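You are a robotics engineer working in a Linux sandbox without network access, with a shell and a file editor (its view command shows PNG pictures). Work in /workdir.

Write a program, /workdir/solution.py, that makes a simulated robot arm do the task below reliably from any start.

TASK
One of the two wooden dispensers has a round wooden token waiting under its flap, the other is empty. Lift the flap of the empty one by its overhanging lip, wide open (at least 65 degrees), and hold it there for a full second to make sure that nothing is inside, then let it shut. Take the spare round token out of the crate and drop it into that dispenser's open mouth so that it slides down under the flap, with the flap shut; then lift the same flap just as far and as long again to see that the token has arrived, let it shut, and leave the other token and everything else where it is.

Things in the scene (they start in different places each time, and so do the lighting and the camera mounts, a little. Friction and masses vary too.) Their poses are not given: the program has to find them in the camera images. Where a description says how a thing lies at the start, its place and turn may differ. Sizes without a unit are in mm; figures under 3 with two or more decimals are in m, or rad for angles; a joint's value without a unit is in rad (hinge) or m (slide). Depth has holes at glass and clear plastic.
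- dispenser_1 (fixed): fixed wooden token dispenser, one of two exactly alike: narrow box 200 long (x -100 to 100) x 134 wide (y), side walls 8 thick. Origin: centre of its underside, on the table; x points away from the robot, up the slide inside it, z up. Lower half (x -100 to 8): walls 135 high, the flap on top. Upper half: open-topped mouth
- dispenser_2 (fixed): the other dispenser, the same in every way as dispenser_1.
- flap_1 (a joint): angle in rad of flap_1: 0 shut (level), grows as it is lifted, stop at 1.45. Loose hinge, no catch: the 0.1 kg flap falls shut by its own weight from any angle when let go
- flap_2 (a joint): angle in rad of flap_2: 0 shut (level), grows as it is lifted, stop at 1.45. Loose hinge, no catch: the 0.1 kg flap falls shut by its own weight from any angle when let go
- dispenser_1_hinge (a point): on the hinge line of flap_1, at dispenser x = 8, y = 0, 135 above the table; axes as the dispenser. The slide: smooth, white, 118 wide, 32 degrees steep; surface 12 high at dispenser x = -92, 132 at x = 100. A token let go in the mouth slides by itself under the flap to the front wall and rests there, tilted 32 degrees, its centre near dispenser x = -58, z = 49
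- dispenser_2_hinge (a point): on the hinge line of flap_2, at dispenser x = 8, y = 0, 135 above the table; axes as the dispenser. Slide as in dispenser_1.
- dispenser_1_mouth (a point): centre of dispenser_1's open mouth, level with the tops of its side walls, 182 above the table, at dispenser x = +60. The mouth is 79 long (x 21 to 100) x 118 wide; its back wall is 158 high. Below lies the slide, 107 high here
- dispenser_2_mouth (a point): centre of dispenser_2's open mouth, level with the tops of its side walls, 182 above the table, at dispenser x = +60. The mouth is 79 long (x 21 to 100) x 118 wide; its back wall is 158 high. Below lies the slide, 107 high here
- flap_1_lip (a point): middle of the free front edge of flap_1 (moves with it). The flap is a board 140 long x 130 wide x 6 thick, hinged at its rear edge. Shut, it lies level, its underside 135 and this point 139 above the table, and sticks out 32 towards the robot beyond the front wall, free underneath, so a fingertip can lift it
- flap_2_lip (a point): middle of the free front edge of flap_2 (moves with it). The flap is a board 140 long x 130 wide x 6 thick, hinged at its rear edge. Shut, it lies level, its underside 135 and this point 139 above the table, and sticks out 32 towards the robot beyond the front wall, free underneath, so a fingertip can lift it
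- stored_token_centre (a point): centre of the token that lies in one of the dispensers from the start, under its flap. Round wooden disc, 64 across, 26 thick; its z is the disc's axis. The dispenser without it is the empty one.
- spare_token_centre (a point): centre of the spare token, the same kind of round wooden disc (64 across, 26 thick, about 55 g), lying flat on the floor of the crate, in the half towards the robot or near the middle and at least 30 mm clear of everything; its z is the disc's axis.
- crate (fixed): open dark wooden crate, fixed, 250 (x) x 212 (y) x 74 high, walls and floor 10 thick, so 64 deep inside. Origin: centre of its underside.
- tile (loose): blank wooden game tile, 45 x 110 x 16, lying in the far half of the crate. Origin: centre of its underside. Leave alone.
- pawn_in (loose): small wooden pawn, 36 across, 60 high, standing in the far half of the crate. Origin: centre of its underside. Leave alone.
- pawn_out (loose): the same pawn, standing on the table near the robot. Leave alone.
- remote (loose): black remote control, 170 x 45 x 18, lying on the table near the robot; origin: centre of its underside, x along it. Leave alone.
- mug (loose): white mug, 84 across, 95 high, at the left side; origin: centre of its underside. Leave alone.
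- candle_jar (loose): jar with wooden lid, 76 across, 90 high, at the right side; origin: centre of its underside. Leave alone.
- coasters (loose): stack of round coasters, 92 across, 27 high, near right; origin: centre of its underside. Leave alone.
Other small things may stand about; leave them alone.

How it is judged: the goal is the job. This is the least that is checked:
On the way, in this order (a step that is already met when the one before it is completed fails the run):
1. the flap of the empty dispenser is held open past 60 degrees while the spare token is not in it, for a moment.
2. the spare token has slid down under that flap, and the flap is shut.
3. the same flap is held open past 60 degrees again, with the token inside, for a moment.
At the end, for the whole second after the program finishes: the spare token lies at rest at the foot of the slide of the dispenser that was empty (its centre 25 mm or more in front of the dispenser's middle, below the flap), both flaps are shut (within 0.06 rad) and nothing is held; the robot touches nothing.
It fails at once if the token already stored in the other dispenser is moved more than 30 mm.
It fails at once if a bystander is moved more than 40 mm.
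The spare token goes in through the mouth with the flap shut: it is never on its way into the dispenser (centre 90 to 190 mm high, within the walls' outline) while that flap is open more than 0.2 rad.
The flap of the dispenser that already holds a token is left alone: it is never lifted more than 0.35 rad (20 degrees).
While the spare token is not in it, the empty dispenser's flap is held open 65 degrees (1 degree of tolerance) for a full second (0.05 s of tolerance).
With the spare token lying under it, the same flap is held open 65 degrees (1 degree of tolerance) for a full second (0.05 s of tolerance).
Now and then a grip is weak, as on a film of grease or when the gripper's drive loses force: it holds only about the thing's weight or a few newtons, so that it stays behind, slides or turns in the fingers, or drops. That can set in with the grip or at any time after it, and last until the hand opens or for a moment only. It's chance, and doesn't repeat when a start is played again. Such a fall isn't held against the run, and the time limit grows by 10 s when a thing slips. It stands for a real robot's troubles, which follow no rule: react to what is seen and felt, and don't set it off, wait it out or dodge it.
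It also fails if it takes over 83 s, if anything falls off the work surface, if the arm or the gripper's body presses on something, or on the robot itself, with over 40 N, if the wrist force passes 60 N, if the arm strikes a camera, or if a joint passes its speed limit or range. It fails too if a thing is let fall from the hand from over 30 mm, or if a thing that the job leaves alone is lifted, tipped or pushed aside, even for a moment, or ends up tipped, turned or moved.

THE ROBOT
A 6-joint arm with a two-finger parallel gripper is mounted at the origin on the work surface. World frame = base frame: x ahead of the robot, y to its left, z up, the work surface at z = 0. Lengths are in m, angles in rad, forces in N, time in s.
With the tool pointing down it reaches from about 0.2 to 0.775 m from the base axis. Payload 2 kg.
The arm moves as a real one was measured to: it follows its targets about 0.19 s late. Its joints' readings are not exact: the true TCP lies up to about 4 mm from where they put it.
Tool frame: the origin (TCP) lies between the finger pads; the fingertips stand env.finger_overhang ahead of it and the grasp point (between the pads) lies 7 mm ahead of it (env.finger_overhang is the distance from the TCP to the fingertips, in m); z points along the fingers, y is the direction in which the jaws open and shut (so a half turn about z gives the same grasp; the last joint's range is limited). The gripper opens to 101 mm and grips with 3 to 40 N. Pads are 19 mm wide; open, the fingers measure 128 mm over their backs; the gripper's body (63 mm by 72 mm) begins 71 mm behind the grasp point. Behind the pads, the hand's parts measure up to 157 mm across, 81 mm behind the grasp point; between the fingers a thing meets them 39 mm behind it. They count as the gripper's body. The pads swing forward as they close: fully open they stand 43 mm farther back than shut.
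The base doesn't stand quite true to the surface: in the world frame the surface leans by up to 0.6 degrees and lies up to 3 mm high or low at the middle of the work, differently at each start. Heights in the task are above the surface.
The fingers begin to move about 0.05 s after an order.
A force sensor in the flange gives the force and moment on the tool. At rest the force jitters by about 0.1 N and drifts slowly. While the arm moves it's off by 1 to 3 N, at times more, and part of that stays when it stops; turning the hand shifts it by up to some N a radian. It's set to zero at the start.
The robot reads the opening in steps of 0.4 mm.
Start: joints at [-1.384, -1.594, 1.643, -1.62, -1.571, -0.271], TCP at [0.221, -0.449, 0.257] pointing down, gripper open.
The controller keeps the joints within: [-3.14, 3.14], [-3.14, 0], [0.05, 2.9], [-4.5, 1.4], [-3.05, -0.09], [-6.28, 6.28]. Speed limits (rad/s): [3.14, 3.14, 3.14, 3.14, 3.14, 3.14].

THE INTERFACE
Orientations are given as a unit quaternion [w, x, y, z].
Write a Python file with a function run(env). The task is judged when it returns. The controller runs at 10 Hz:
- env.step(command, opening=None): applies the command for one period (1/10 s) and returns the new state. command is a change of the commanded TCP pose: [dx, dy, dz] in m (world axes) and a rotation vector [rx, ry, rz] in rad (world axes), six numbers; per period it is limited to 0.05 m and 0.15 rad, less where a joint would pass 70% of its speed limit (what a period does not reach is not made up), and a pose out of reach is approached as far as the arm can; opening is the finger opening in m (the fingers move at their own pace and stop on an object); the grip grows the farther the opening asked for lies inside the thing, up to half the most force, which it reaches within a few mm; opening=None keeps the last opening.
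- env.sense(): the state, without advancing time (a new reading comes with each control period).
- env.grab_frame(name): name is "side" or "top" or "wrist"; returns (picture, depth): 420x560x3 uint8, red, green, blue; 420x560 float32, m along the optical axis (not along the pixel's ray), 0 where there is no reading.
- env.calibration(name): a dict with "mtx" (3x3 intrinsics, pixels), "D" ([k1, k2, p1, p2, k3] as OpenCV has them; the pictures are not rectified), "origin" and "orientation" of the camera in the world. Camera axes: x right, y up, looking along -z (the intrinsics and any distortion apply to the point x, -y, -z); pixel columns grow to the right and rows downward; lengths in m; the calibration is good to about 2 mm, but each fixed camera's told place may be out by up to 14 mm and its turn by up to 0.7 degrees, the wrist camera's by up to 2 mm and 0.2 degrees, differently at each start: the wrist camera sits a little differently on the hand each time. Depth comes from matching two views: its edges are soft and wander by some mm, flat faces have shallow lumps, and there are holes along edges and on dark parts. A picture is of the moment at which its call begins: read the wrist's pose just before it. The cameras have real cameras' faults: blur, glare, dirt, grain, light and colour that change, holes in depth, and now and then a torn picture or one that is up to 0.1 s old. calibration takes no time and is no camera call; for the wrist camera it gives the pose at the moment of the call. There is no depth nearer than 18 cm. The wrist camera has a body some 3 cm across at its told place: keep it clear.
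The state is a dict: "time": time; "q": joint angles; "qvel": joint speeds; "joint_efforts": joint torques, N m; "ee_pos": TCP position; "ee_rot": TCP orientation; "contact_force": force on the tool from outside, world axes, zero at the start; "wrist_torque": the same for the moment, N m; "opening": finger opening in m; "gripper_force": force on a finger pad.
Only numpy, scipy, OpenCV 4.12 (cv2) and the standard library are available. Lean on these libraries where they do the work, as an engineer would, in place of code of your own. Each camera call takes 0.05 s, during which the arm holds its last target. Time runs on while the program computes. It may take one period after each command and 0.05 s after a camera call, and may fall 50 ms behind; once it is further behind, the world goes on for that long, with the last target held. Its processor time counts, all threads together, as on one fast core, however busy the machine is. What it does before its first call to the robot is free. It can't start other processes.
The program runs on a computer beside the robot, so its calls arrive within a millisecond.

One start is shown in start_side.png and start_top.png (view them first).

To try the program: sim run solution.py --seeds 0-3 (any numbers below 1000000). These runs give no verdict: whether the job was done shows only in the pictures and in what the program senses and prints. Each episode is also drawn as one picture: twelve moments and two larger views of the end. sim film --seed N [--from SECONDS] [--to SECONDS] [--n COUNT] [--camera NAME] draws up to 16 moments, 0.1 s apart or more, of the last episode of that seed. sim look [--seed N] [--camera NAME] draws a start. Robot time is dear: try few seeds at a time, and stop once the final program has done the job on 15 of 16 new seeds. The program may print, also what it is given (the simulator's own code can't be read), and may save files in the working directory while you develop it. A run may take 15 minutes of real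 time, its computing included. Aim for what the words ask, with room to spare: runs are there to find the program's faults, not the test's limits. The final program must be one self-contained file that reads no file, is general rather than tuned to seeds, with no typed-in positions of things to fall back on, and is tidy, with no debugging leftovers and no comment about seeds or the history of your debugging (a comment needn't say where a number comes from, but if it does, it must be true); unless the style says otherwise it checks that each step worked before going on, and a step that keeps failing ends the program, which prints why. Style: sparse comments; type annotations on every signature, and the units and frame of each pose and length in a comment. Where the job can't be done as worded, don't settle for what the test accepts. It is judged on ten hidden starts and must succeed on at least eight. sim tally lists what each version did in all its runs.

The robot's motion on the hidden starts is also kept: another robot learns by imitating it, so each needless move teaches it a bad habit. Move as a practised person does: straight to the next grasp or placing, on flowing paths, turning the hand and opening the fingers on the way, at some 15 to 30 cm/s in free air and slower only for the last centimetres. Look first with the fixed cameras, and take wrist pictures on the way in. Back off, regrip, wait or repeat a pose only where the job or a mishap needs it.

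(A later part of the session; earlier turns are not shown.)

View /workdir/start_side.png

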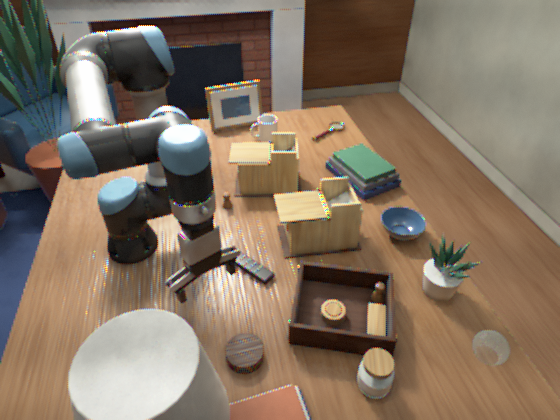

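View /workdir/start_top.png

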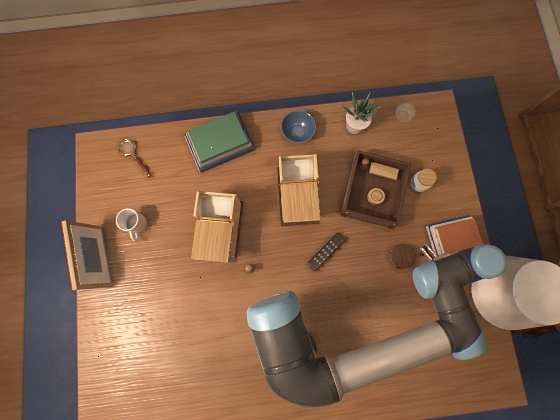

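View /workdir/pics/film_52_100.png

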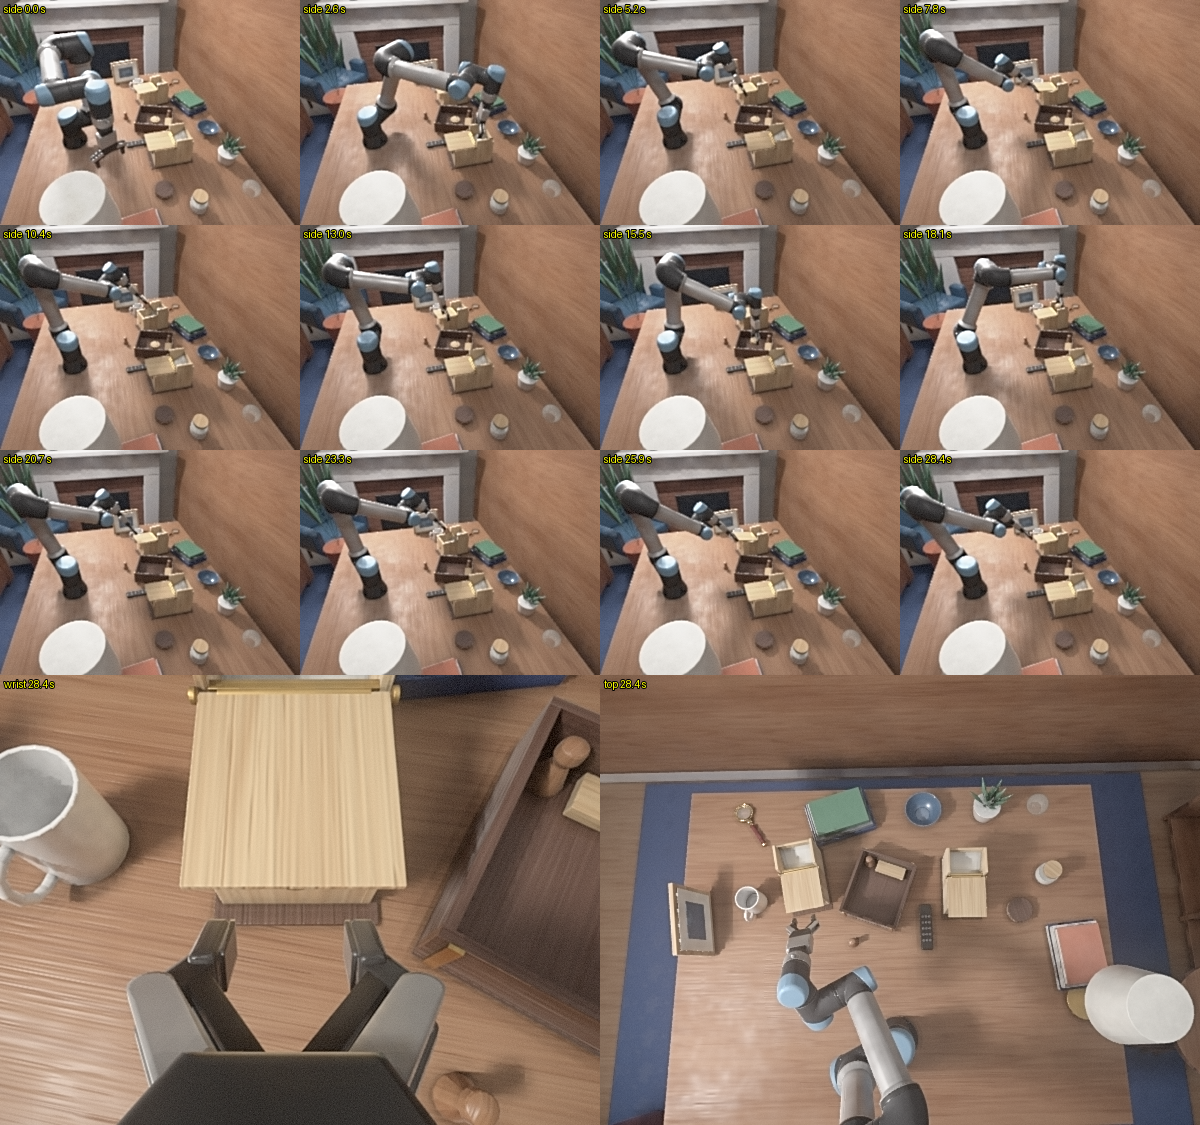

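```bash
cd /workdir && sim run solution.py --seeds 104-107
```

```bash
cd /workdir && sed -n 325,690p solution.py
```

```text
seed 104: ran (28.08 s, 0.43 s of it while the program computed)
  peaks (forces smoothed over 0.04 s; joint_speed as a share of its limit): {'wrist_N': 6.55, 'joint_speed': 0.42}
  printed:
    Done: the token lies in the dispenser that was empty, and its flap is shut.
seed 105: ran (30.57 s, 0.47 s of it while the program computed)
  peaks (forces smoothed over 0.04 s; joint_speed as a share of its limit): {'wrist_N': 6.45, 'joint_speed': 0.39}
  printed:
    Done: the token lies in the dispenser that was empty, and its flap is shut.
seed 106: ran (29.44 s, 0.44 s of it while the program computed)
  peaks (forces smoothed over 0.04 s; joint_speed as a share of its limit): {'wrist_N': 8.63, 'joint_speed': 0.42}
  printed:
    Done: the token lies in the dispenser that was empty, and its flap is shut.
seed 107: ran (28.53 s, 0.48 s of it while the program computed)
  peaks (forces smoothed over 0.04 s; joint_speed as a share of its limit): {'wrist_N': 6.18, 'joint_speed': 0.35}
  printed:
    Done: the token lies in the dispenser that was empty, and its flap is shut.
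seed 104 drawn, picture: /workdir/pics/film_56_104.png
seed 105 drawn, picture: /workdir/pics/film_56_105.png
seed 106 drawn, picture: /workdir/pics/film_56_106.png
seed 107 drawn, picture: /workdir/pics/film_56_107.png
4 run
```

```text
        samples.append(outline(view, local[..., 2] - np.median(local[flap, 2]), local[..., 0] < -0.015))
    points, normals = (np.vstack(part) for part in zip(*samples))

    pose = guess.copy()
    for gate in (0.04, 0.03, 0.015, 0.008, 0.004, 0.003):
        local = to_local(points, pose)
        off_plane = local @ FACES[:, 0].T - (FACES[:, 0] * FACES[:, 1]).sum(1)
        distance = np.maximum(box_distance(local[:, None], FACES[:, 1], FACES[:, 2]), np.abs(off_plane))
        distance[to_local(normals, pose * [0, 0, 0, 1]) @ FACES[:, 0].T < 0.92] = np.inf
        used = distance.min(1) < gate
        face = distance[used].argmin(1)
        jacobian = np.c_[FACES[face, 0], np.cross(local[used], FACES[face, 0])[:, 2]]
        information = jacobian.T @ jacobian + np.diag([1, 1, 1, 0.01])
        change = np.linalg.solve(information, jacobian.T @ off_plane[used, face])
        pose += np.r_[Rotation.from_euler("z", pose[3]).apply(change[:3]), change[3]]
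    pinned = (np.diag(np.linalg.inv(information)) < [0.04, 0.04, 0.04, 12]).all()
    return pose if pinned else None


def holds_token(view: View, pose: Array) -> bool | None:
    """Whether a token lies at the foot of the dispenser at pose; None if the view can't tell."""
    local = to_local(view.points[view.solid], pose)
    x, y, above = local[:, 0], local[:, 1], (local - SLIDE_FOOT) @ SLIDE_NORMAL
    raised = (x > -0.085) & (x < -0.022) & (np.abs(y) < 0.05) & (above > 0.008) & (above < 0.032)
    bare = (x > -0.075) & (x < -0.040) & (np.abs(above) < 0.005)
    # A token is wide enough to cover some of the slide's middle, wherever it lies.
    clear = np.histogram(y[bare], bins=4, range=(-0.02, 0.02))[0].min() >= 3
    token = raised.sum() >= 40
    return None if clear == token else bool(token)


def flap_is_shut(view: View, pose: Array) -> bool:
    local = to_local(view.points[view.solid], pose)
    flap = (np.abs(local - [-0.075, 0, 0.2]) < [0.05, 0.055, 0.075]).all(1)
    return bool(flap.sum() > 400 and abs(np.median(local[flap, 2]) - FLAP_TOP) < 0.003)


def is_obstructed(view: View, pose: Array) -> bool:
    """Whether something lies on the flap or in the mouth of the dispenser at pose."""
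    local = to_local(view.points[view.solid & (view.normals[..., 2] > 0.5)], pose)
    above = np.where(local[:, 0] < 0.028, local[:, 2] - FLAP_TOP, (local - SLIDE_FOOT) @ SLIDE_NORMAL)
    within = (np.abs(local[:, :2] - [-0.02, 0]) < [0.112, 0.05]).all(1)
    return bool(np.sum(within & (above > 0.016)) > 300)


# The token from the wrist

def token_distance(token: Array, points: Array) -> Array:
    """Signed distance (m) of world points from the surface of the token at a pose."""
    offset = points - token[:3]
    along = offset @ token[3:]
    across = np.sqrt(np.maximum((offset**2).sum(1) - along**2, 0))
    out = np.c_[across - TOKEN_RADIUS, np.abs(along) - TOKEN_THICKNESS / 2]
    return np.linalg.norm(np.maximum(out, 0), axis=1) + np.minimum(out.max(1), 0)


def align_token(token: Array, points: Array) -> Array:
    """The token pose near the given one whose surface best meets the world points (m)."""
    sideways = null_space(token[None, 3:])

    def moved(change: Array) -> Array:
        axis = token[3:] + sideways @ change[3:] / TOKEN_RADIUS
        return np.r_[token[:3] + change[:3], axis / np.linalg.norm(axis)]

    fit = least_squares(lambda change: token_distance(moved(change), points), np.zeros(5),
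                        loss="soft_l1", f_scale=0.001, x_scale=0.005, ftol=1e-3, max_nfev=15)
    return moved(fit.x)


def fit_token(view: View, guess: Array, slack: float) -> Array | None:
    """The token pose within about slack (m) of guess; None if what lies there is not the token."""
    near = view.solid & (np.linalg.norm(view.points - guess[:3], axis=-1) < 0.075)
    points, normals = view.points[near], view.normals[near]
    token, rim = guess, np.empty((0, 3))
    for gate in np.geomspace(slack, 0.005, 3):
        # The token's faces look away from its centre; the floor and walls round it do not.
        offset = points - token[:3]
        outward = (offset * normals).sum(1) > 0.25 * np.linalg.norm(offset, axis=1)
        own = np.flatnonzero(outward & (token_distance(token, points) < gate))
        if len(own) < 100:
            return None
        token = align_token(token, np.vstack([points[own[::len(own) // 300 + 1]], rim]))
        offset = view.points - token[:3]
        edge, _ = outline(view, offset @ token[3:] - TOKEN_THICKNESS / 2, np.linalg.norm(offset, axis=-1) < 0.044)
        rim = edge - token[3:] * TOKEN_THICKNESS / 2

    # Part of any flat thing fits too: most of a face or of the rim must show, and end where it should.
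    gaps, facing = token_distance(token, points), normals @ token[3:]
    spread = np.sqrt(np.abs(np.linalg.eigvalsh(np.cov(points[own].T)))) / TOKEN_RADIUS
    face_shows = spread[1] > 0.4 and len(rim) > 20 and np.median(np.abs(token_distance(token, rim))) < 0.003
    rim_shows = spread[2] > 0.45 and np.mean(np.abs(facing[own]) < 0.3) > 0.5
    rise = (points - token[:3]) @ token[3:] * np.sign(facing) - TOKEN_THICKNESS / 2
    in_plane = gaps[(np.abs(facing) > 0.9) & (np.abs(rise) < 0.003)]
    ends = np.sum((in_plane > 0.003) & (in_plane < 0.017)) < 0.08 * len(own)
    fits = np.mean(np.abs(gaps[own]) < 0.002) > 0.88
    return token if (face_shows or rim_shows) and ends and fits else None


def spot_token(view: View, new: Array) -> Array | None:
    """The token pose among the pixels that are marked as new to the scene."""
    _, labels, stats, _ = cv2.connectedComponentsWithStats(new.astype(np.uint8))
    for label in 1 + np.argsort(-stats[1:, cv2.CC_STAT_AREA])[:3]:
        points, normals = view.points[labels == label], view.normals[labels == label]
        if len(points) < 60 or np.ptp(points, axis=0).max() > 2.6 * TOKEN_RADIUS:
            continue
        centre = np.mean(points - normals * TOKEN_THICKNESS / 2, axis=0)
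        # The axis is the commonest normal if a face shows most, and the rarest if the rim does.
        for axis in np.linalg.eigh(normals.T @ normals)[1].T[::-1]:
            guess = align_token(np.r_[centre, np.copysign(1, axis[2]) * axis], points[::len(points) // 300 + 1])
            token = fit_token(view, guess, 0.005)
            if token is not None and np.mean(np.abs(token_distance(token, points)) < 0.003) > 0.8:
                return token
    return None


def clearance(pose: Array, obstacles: Array) -> float:
    """The least gap (m) between world points and the open hand coming in along its fingers to pose."""
    local = hand_rotation(*pose[3:]).inv().apply(obstacles - pose[:3])
    local[:, 1] = np.abs(local[:, 1])
    jaw, tip = OPEN_GRASP / 2, tip_reach(2 * TOKEN_RADIUS)
    boxes = np.array([
        [(-0.010, TOKEN_RADIUS, -1), (0.010, jaw + 0.0135, tip)],  # fingers
        [(-0.011, 0, -1), (0.011, jaw + 0.028, tip - 0.048)],  # knuckles
        [(-0.032, 0, -1), (0.032, 0.040, -0.064)],  # body
        [(0, 0, -1), CAMERA + 0.02],  # camera
    ])
    return float(box_distance(local[:, None], boxes[:, 0], boxes[:, 1]).min(initial=1.0))


def grasp_pose(token: Array, yaw: float, tilt: float) -> Array:
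    return hand_pose(token[:3], yaw, tilt, token_in_hand(TOKEN_THICKNESS / 2))


def token_tilt(token: Array, yaw: float) -> float:
    """The hand tilt that points the fingers along the token's axis."""
    return float(np.arctan2(-token[3:5] @ [np.cos(yaw), np.sin(yaw)], token[5]))


def choose_grasp(token: Array, obstacles: Array, yaw: float) -> tuple[float, float]:
    """The hand yaw, near the given one, and tilt that take the token by its rim clear of the world points."""
    options = []
    for heading in yaw + np.radians(np.arange(-90, 91, 5)):
        skew = abs(token[3:5] @ [-np.sin(heading), np.cos(heading)])
        tilt = token_tilt(token, heading)
        for lean in (0.0, -0.3, 0.3) + ((tilt,) if 0.15 < abs(tilt) < 0.7 else ()):
            pose = grasp_pose(token, heading, lean)
            room = clearance(pose, obstacles)
            if skew < 0.3 and room > 0.001 and reachable(pose) and reachable(at_height(pose, TRAVEL_HEIGHT)):
                cost = (0.005 * abs(heading - yaw) + 0.003 * abs(lean) + 0.03 * max(skew - 0.05, 0)
                        + 0.015 * (abs(tilt - lean) > MOST_ASKEW))
                options.append((min(room, 0.007) - cost, heading, lean))
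    if not options:
        raise Failure("the token lies where the fingers cannot take it")
    return max(options)[1:]


# Combining pictures

class Estimate:
    """A pose that is refined from wrist pictures taken on the move."""

    def __init__(self, pose: Array) -> None:
        self.pose = pose
        self.fits: list[Array] = []
        self.lags: list[Array] = []

    def add(self, fit: Array, lag: Array) -> None:
        """Take in a fit. If its picture was late, the true place is up to lag (m, world frame) from it."""
        self.fits.insert(0, fit)
        self.lags.insert(0, lag)
        fits, lags = np.array(self.fits), np.array(self.lags)
        gaps = fits[:, None, :3] - fits[:, :3]
        late = np.clip((gaps * lags).sum(-1) / ((lags**2).sum(-1) + 1e-9), 0, 1)
        recent = 0.8 ** np.arange(len(fits))
        same = recent * np.exp(-(gaps**2).sum(-1) / 0.002**2)
        explained = recent * np.exp(-((gaps - late[..., None] * lags) ** 2).sum(-1) / 0.003**2)
        self.pose = np.average(fits, axis=0, weights=same[(same + 2 * explained).sum(1).argmax()])

    def confirm(self) -> None:
        if sum(np.linalg.norm((fit - self.pose)[:3]) < 0.004 for fit in self.fits) < 2:
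            raise Mishap("the wrist pictures do not agree on where the hand should go")


# Motion

class Waypoint(NamedTuple):
    """A hand pose, and how the leg that leads to it is run."""

    pose: Array
    speed: float  # m/s
    blend: float = 0.3  # s taken to round the corner at the pose, or to stop there
    opening: float | None = None  # m
    watch: Callable[[], None] | None = None  # called at each step of the leg
    guard: float = BUMP  # N


Route = Callable[[], list[Waypoint]]


def no_lead() -> list[Waypoint]:
    return []


def eased_ramp(times: Array, blend: float) -> Array:
    """max(times, 0) with its corner rounded over blend (s)."""
    part = np.clip(times / blend + 0.5, 0, 1)
    return blend * (part**3 - part**4 / 2) + np.maximum(times - blend / 2, 0)


class Arm:
    def __init__(self, env: Any) -> None:
        self.env = env
        self.state = self.before = env.sense()
        self.target = self.pose()
        self.trail = deque([self.target[:3]] * 5, maxlen=5)  # the last TCP targets, m in the world frame
        self.holding = False

    def pose(self) -> Array:
        yaw, pitch, _ = from_quat(self.state["ee_rot"]).as_euler("ZYX")
        return np.r_[self.state["ee_pos"], yaw, -pitch]

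    def lag(self, point: Array) -> Array:
        """Where a world point (m) fixed to the hand was a period ago, less where it is now."""
        turn = from_quat(self.before["ee_rot"]) * from_quat(self.state["ee_rot"]).inv()
        return self.before["ee_pos"] + turn.apply(point - self.state["ee_pos"]) - point

    def step(self, target: Array | None = None, opening: float | None = None) -> None:
        target = self.target if target is None else target
        turn = hand_rotation(*target[3:]) * hand_rotation(*self.target[3:]).inv()
        self.before = self.state
        self.state = self.env.step(np.r_[target[:3] - self.target[:3], turn.as_rotvec()], opening)
        self.target = target
        self.trail.append(target[:3])
        if self.holding and self.state["opening"] < OPEN_LOST:
            self.holding = False
            raise Dropped("the token slipped from the fingers")

    def off_path(self) -> float:
        """How far (m) the TCP is from the line through its last targets."""
        trail = np.array(self.trail)
        return float(np.linalg.norm(np.linspace(trail[:-1], trail[1:], 15) - self.state["ee_pos"], axis=-1).min())

    def settle(self, within: float) -> bool:
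        """Wait until the TCP is within a distance (m) of its target; False if it stops short."""
        for _ in range(10):
            if np.linalg.norm(self.state["ee_pos"] - self.target[:3]) < within:
                return True
            self.step()
        self.target = self.pose()
        self.trail.extend([self.target[:3]] * 5)
        return False

    def follow(self, route: Route) -> None:
        """Run through the waypoints without stopping.

        The route is read again at each step, so that it bends to what the camera finds on the way.
        """
        legs = route()
        poses = np.array([self.target] + [leg.pose for leg in legs])
        moves, wrist_moves = np.diff(poses, axis=0), np.diff([wrist_centre(pose) for pose in poses], axis=0)
        durations = np.max([np.linalg.norm(moves[:, :3], axis=1) / [leg.speed for leg in legs],
                            np.linalg.norm(moves[:, 3:], axis=1) / TURN_RATE,
                            np.linalg.norm(wrist_moves, axis=1) / WRIST_SPEED,
                            np.full(len(legs), PERIOD)], axis=0)
        blends = [0.4] + [leg.blend for leg in legs]
        corners = blends[0] / 2 + np.r_[0, np.cumsum(durations)]
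        times = np.arange(PERIOD, corners[-1] + blends[-1] / 2 + PERIOD / 2, PERIOD)
        ramps = np.array([eased_ramp(times - corner, blend) for corner, blend in zip(corners, blends)])
        progress = np.clip(-np.diff(ramps, axis=0).T / durations, 0, 1)
        progress[-1] = 1
        zero = self.state["contact_force"]
        for time, done in zip(times, progress):
            leg = legs[np.searchsorted(corners[1:-1], time)]
            poses[1:] += 0.4 * (np.array([waypoint.pose for waypoint in route()]) - poses[1:])
            self.step(poses[0] + done @ np.diff(poses, axis=0), leg.opening)
            force = self.state["contact_force"] - zero
            if np.linalg.norm(force) > leg.guard:
                self.step(self.pose())
                raise Bump("the hand met something")
            if self.off_path() > 0.008:
                self.settle(0.001)
                raise Mishap("the arm has left its path")
            # The sensor's zero wanders as the hand turns.
            zero = zero + 0.25 * force
            if leg.watch:
                leg.watch()

    def withdraw(self, distance: float) -> None:
        """Back out along the fingers by distance (m)."""
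        goal = drawn_back(self.target, distance)
        self.follow(lambda: [Waypoint(goal, BRISK, guard=4 * BUMP)])

    def grip(self) -> None:
        for _ in range(TRIES):
            for _ in range(5):
                self.step(opening=OPEN_GRIP)
                if self.state["opening"] < OPEN_LOST:
                    raise Dropped("the fingers closed on nothing")
                if self.state["gripper_force"] > FIRM_GRIP and self.state["opening"] < 2 * TOKEN_RADIUS + 0.003:
                    self.holding = True
                    return
            print("The grip feels weak; gripping again.")
            for _ in range(3):
                self.step(opening=OPEN_GRASP)
        raise Mishap("the grip stays weak")

    def let_go(self) -> None:
        self.holding = False
        self.step(opening=OPEN_RELEASE)


# The job

class Dispenser(Estimate):
    def __init__(self, pose: Array) -> None:
        super().__init__(pose.copy())
        self.mapped = pose
        self.seen_shut = False

    def hand(self, point: Array | tuple, tilt: float, on_hand: Array | tuple) -> Array:
        """The hand pose that puts on_hand (m, tool frame) at point (m, dispenser frame)."""
        world = self.pose[:3] + Rotation.from_euler("z", self.pose[3]).apply(point)
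        return hand_pose(world, self.pose[3], tilt, on_hand)

    def peek_pose(self) -> Array:
        return min((self.hand((x, 0, z), tilt, CAMERA) for x, z, tilt in PEEKS), key=overreach)

    def release_pose(self) -> Array:
        return self.hand(RELEASE, 0.0, token_in_hand(TOKEN_THICKNESS))


class FlapMoves:
    """The hand's ways under a dispenser's lip, up with the flap and down again."""

    def __init__(self, dispenser: Dispenser) -> None:
        self.dispenser = dispenser
        # As flat a hand as leaves the wrist clear of the robot's base.
        self.tilt = np.radians(40)
        while self.tilt > np.radians(23) and not reachable(self.standoff()):
            self.tilt -= np.radians(1)

    def fingers_at(self, point: Array | tuple) -> Array:
        """The hand pose with the fingertips' upper edge at point (m, dispenser frame)."""
        return self.dispenser.hand(point, self.tilt, (PAD_HALF_WIDTH, 0, tip_reach(OPEN_FLAP)))

    def standoff(self, z: float = TRAVEL_HEIGHT) -> Array:
        """The hand pose with the fingertips in front of the lip at dispenser z (m)."""
        return self.fingers_at((-0.160, 0, z))

    def support(self, degrees: float, reach: float) -> Array:
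        """The fingertips' place (m, dispenser frame): the lip rides on the fingers, then their tips push."""
        angle = np.radians(degrees)
        slope = max(angle, np.pi / 2 - self.tilt)
        lip = HINGE + FLAP_LENGTH * np.array([-np.cos(angle), 0, np.sin(angle)])
        return lip + reach * np.array([np.cos(slope), 0, -np.sin(slope)])

    def raising(self, watch: Callable[[], None]) -> list[Waypoint]:
        contact = self.support(*RAISING[0])
        return [
            Waypoint(self.standoff(), FAST, 0.8, watch=watch),
            Waypoint(self.fingers_at(contact - [0.035, 0, 0.008]), BRISK, 0.4, OPEN_FLAP, watch),
            Waypoint(self.fingers_at(contact - [0, 0, 0.019]), GENTLE, 0.25, watch=self.dispenser.confirm),
            Waypoint(self.fingers_at(contact), SLOW),
            *(Waypoint(self.fingers_at(self.support(*stage)), BRISK) for stage in RAISING[1:]),
        ]
```

```bash
cd /workdir && sim run solution.py --seeds 108-111
```

```text
seed 108: ran (28.57 s, 0.47 s of it while the program computed)
  peaks (forces smoothed over 0.04 s; joint_speed as a share of its limit): {'wrist_N': 5.63, 'joint_speed': 0.48}
  printed:
    Done: the token lies in the dispenser that was empty, and its flap is shut.
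seed 109: ran (28.99 s, 0.44 s of it while the program computed)
  peaks (forces smoothed over 0.04 s; joint_speed as a share of its limit): {'wrist_N': 7.57, 'joint_speed': 0.39}
  printed:
    Done: the token lies in the dispenser that was empty, and its flap is shut.
seed 110: ran (27.94 s, 0.44 s of it while the program computed)
  peaks (forces smoothed over 0.04 s; joint_speed as a share of its limit): {'wrist_N': 8.05, 'joint_speed': 0.33}
  printed:
    Done: the token lies in the dispenser that was empty, and its flap is shut.
seed 111: ran (28.55 s, 0.45 s of it while the program computed)
  peaks (forces smoothed over 0.04 s; joint_speed as a share of its limit): {'wrist_N': 7.71, 'joint_speed': 0.31}
  printed:
    Done: the token lies in the dispenser that was empty, and its flap is shut.
seed 108 drawn, picture: /workdir/pics/film_60_108.png
seed 109 drawn, picture: /workdir/pics/film_60_109.png
seed 110 drawn, picture: /workdir/pics/film_60_110.png
seed 111 drawn, picture: /workdir/pics/film_60_111.png
4 run
```

```bash
cd /workdir && sim run solution.py --seeds 112-115; sim tally | tail -2
```

```text
seed 112: ran (28.19 s, 0.44 s of it while the program computed)
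  peaks (forces smoothed over 0.04 s; joint_speed as a share of its limit): {'wrist_N': 16.38, 'joint_speed': 0.44}
  printed:
    Done: the token lies in the dispenser that was empty, and its flap is shut.
seed 113: ran (28.3 s, 0.45 s of it while the program computed)
  peaks (forces smoothed over 0.04 s; joint_speed as a share of its limit): {'wrist_N': 7.27, 'joint_speed': 0.37}
  printed:
    Done: the token lies in the dispenser that was empty, and its flap is shut.
seed 114: ran (30.39 s, 0.44 s of it while the program computed)
  peaks (forces smoothed over 0.04 s; joint_speed as a share of its limit): {'wrist_N': 7.34, 'joint_speed': 0.34}
  printed:
    Done: the token lies in the dispenser that was empty, and its flap is shut.
seed 115: ran (30.64 s, 0.44 s of it while the program computed)
  peaks (forces smoothed over 0.04 s; joint_speed as a share of its limit): {'wrist_N': 5.43, 'joint_speed': 0.44}
  printed:
    Done: the token lies in the dispenser that was empty, and its flap is shut.
seed 112 drawn, picture: /workdir/pics/film_64_112.png
seed 113 drawn, picture: /workdir/pics/film_64_113.png
seed 114 drawn, picture: /workdir/pics/film_64_114.png
seed 115 drawn, picture: /workdir/pics/film_64_115.png
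4 run
version 19, dev/steep.py: 2 runs, on seeds 12-13; peak wrist force 11 N, highest fall 11 mm, largest shift of a thing to be left alone 0 mm
version 20, solution.py as it stands: 16 runs, on seeds 100-115; peak wrist force 16 N, highest fall 13 mm, largest shift of a thing to be left alone 0 mm
```

```bash
cd /workdir && python3 - <<'E'
import cv2,glob,numpy as np
tiles=[]
for s in range(100,116):
    f=sorted(glob.glob(f'pics/film_*_{s}.png'))[-1]
    im=cv2.imread(f)
    t=im[675+70:675+330,600+80:600+520].copy()
    cv2.putText(t,str(s),(5,20),0,0.7,(0,255,255),2)
    tiles.append(t)
cv2.imwrite('pics/ends.png',np.vstack([np.hstack(tiles[i:i+4]) for i in range(0,16,4)]))
E
sim film --seed 112 --from 6 --to 27 --n 16 --camera wrist
```

View /workdir/pics/ends.png

```text
picture: /workdir/pics/part_15_112.png
```

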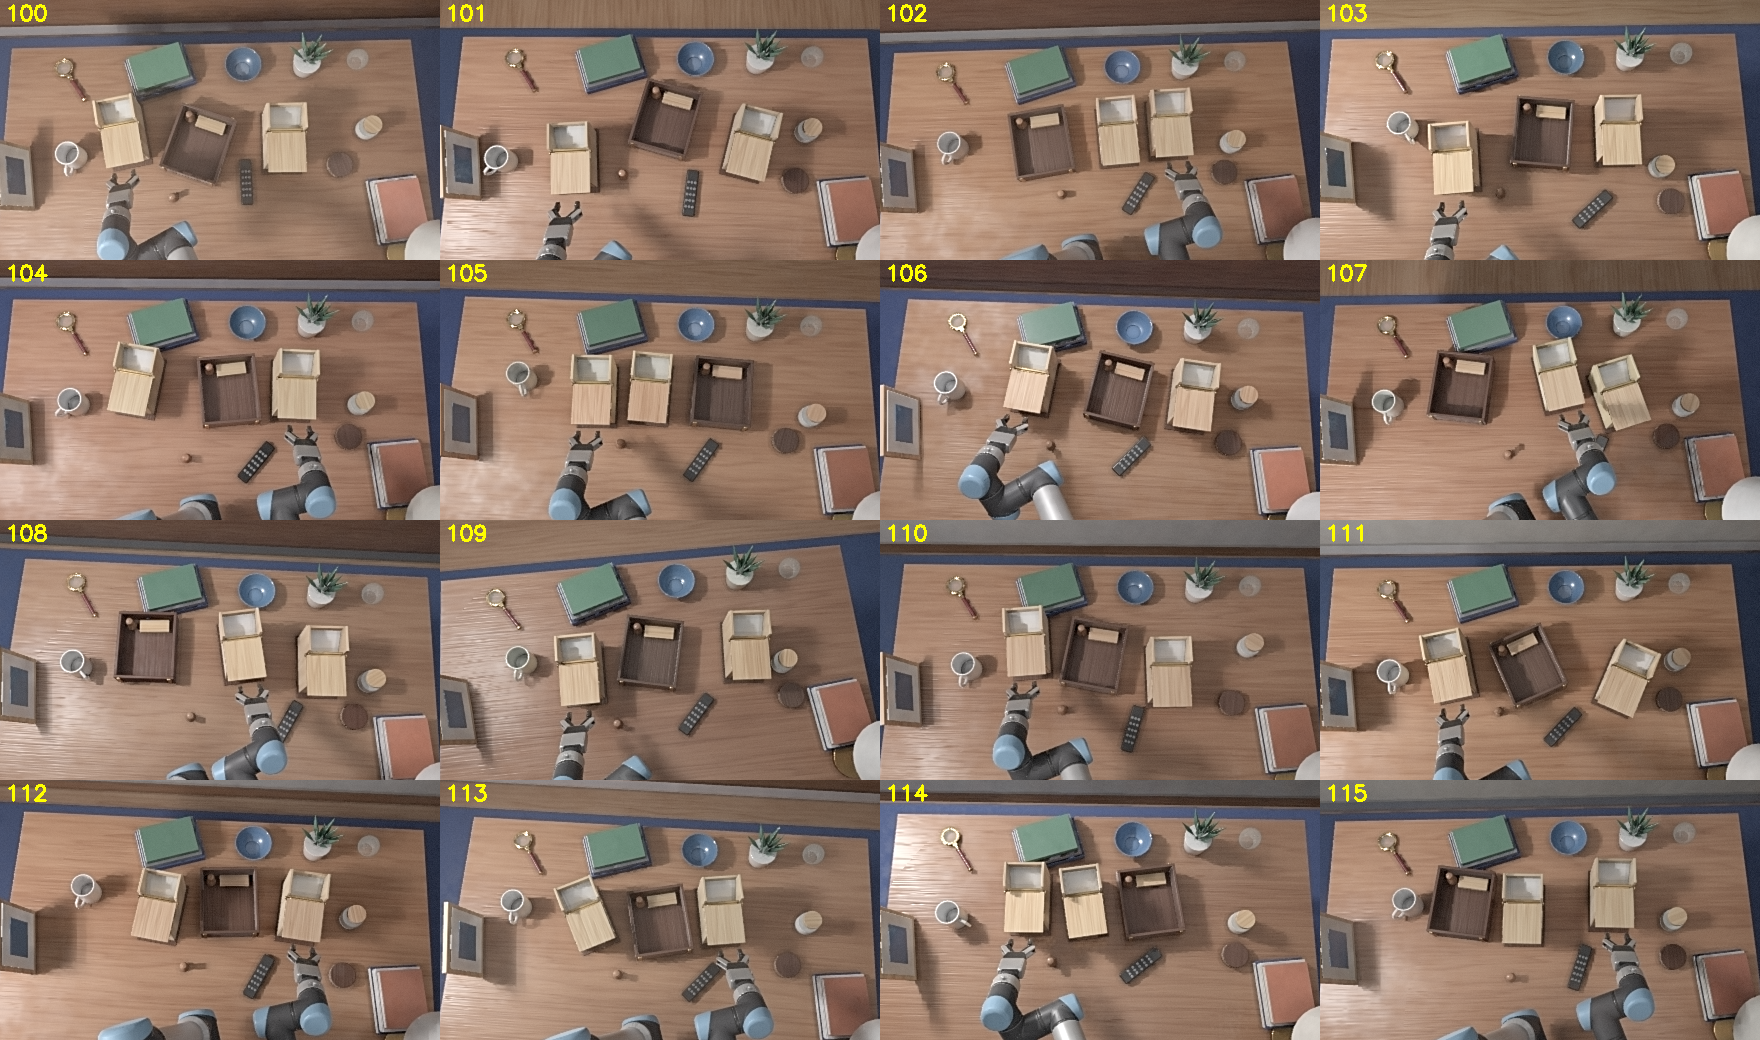

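View /workdir/pics/part_15_112.png

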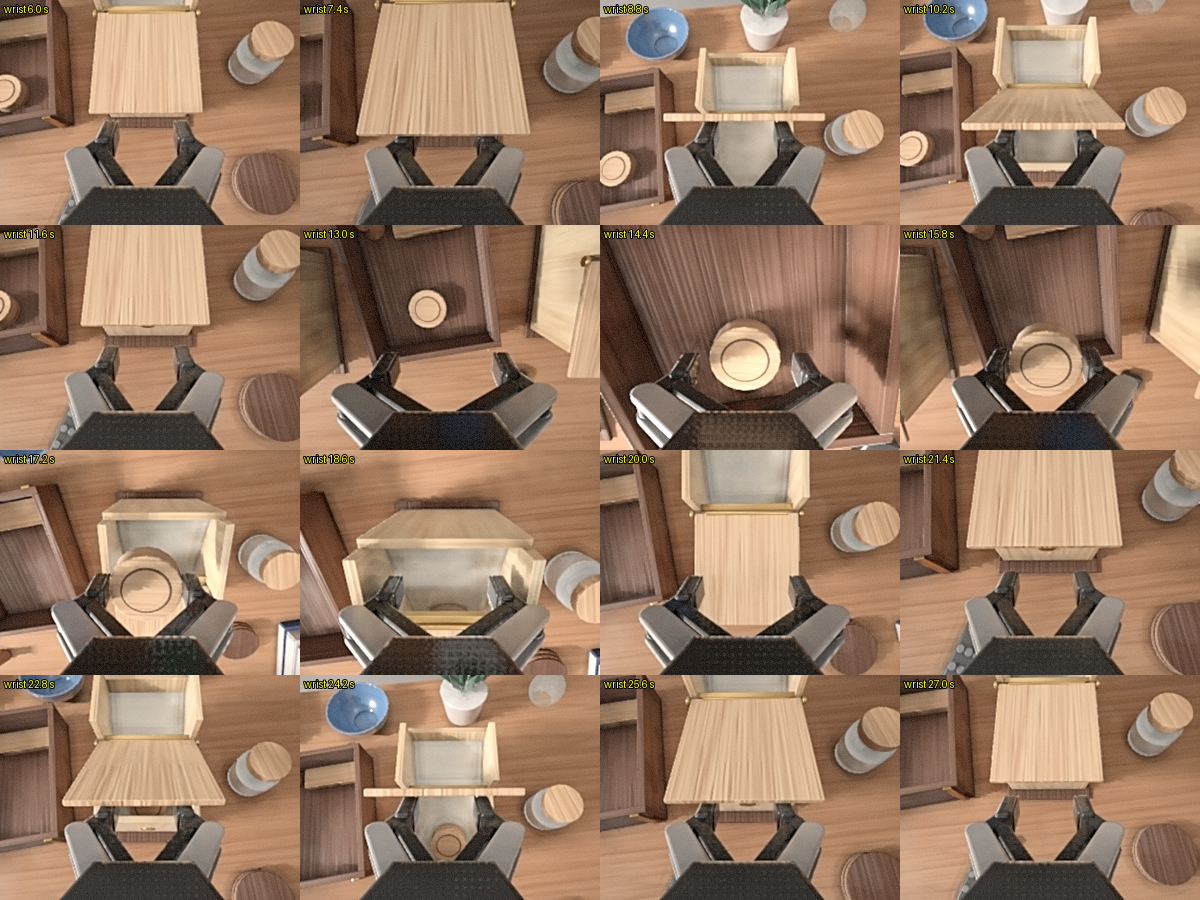

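```bash
cd /workdir && sim film --seed 112 --from 8.3 --to 10.1 --n 16 --camera wrist; sim film --seed 112 --from 23.2 --to 25.0 --n 16 --camera wrist; python3 - <<'E'
import cv2,numpy as np
a=cv2.imread('pics/part_16_112.png');b=cv2.imread('pics/part_17_112.png')
cv2.imwrite('pics/holds.png',cv2.resize(np.hstack([a,b]),None,fx=0.8,fy=0.8,interpolation=cv2.INTER_AREA))
E
rm -rf __pycache__; md5sum solution.py; sim tally
```

View /workdir/pics/holds.png

```text
picture: /workdir/pics/part_16_112.png
picture: /workdir/pics/part_17_112.png
652969bec4fda0b3cbd647c463c9f7c0  solution.py
versions 1-8: 26 runs
version 9, dev/drop_17.py: 1 runs, on seeds 11; peak wrist force 7 N, highest fall 190 mm, largest shift of a thing to be left alone 0 mm
version 10, dev/drop_16.py: 3 runs, on seeds 0,10; peak wrist force 7 N, highest fall 174 mm, largest shift of a thing to be left alone 0 mm
version 11, dev/drop_19.py: 2 runs, on seeds 3; peak wrist force 25 N, highest fall 22 mm, largest shift of a thing to be left alone 0 mm
version 12, dev/drop_25.py: 2 runs, on seeds 1; peak wrist force 68 N, highest fall 109 mm, largest shift of a thing to be left alone 0 mm
version 13, dev/drop_15.py: 5 runs, on seeds 2,6-7; peak wrist force 60 N, highest fall 150 mm, largest shift of a thing to be left alone 2 mm
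version 14, dev/drop_18.py: 1 runs, on seeds 7; peak wrist force 5 N, highest fall 20 mm, largest shift of a thing to be left alone 0 mm
version 15, dev/drop_14.py: 1 runs, on seeds 2; peak wrist force 6 N, highest fall 103 mm, largest shift of a thing to be left alone 4 mm
version 16, dev/drop_21.py: 1 runs, on seeds 8; peak wrist force 6 N, highest fall 46 mm, largest shift of a thing to be left alone 0 mm
version 17, dev/upright.py: 1 runs, on seeds 11; peak wrist force 14 N, highest fall 13 mm, largest shift of a thing to be left alone 0 mm
version 18, dev/upright.py: 3 runs, on seeds 6,10-11; peak wrist force 60 N, highest fall 14 mm, largest shift of a thing to be left alone 0 mm
version 19, dev/steep.py: 2 runs, on seeds 12-13; peak wrist force 11 N, highest fall 11 mm, largest shift of a thing to be left alone 0 mm
version 20, solution.py as it stands: 16 runs, on seeds 100-115; peak wrist force 16 N, highest fall 13 mm, largest shift of a thing to be left alone 0 mm
```

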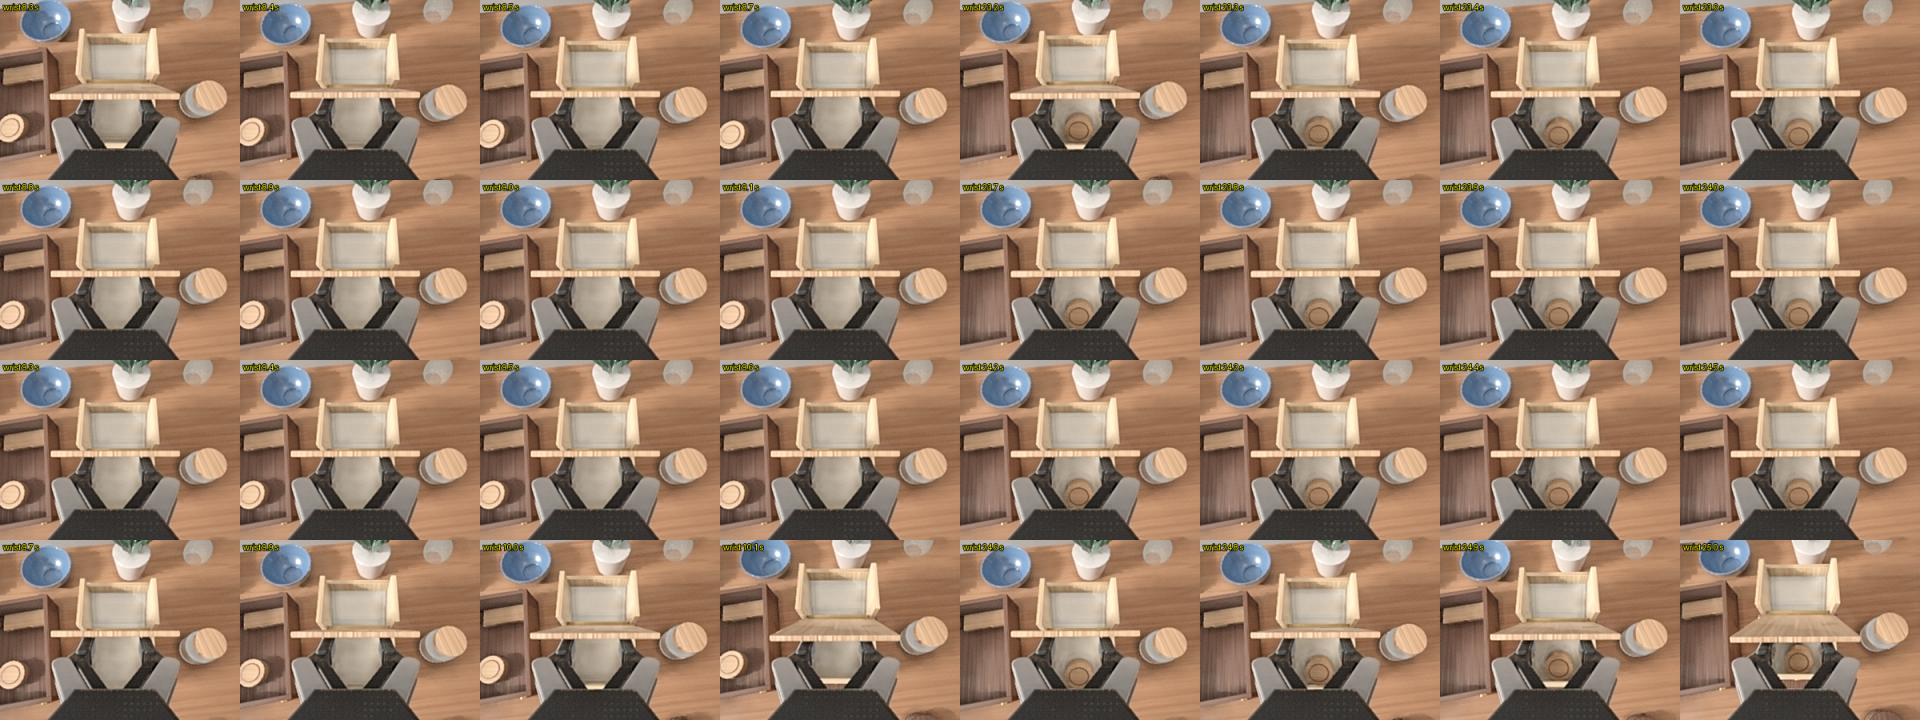

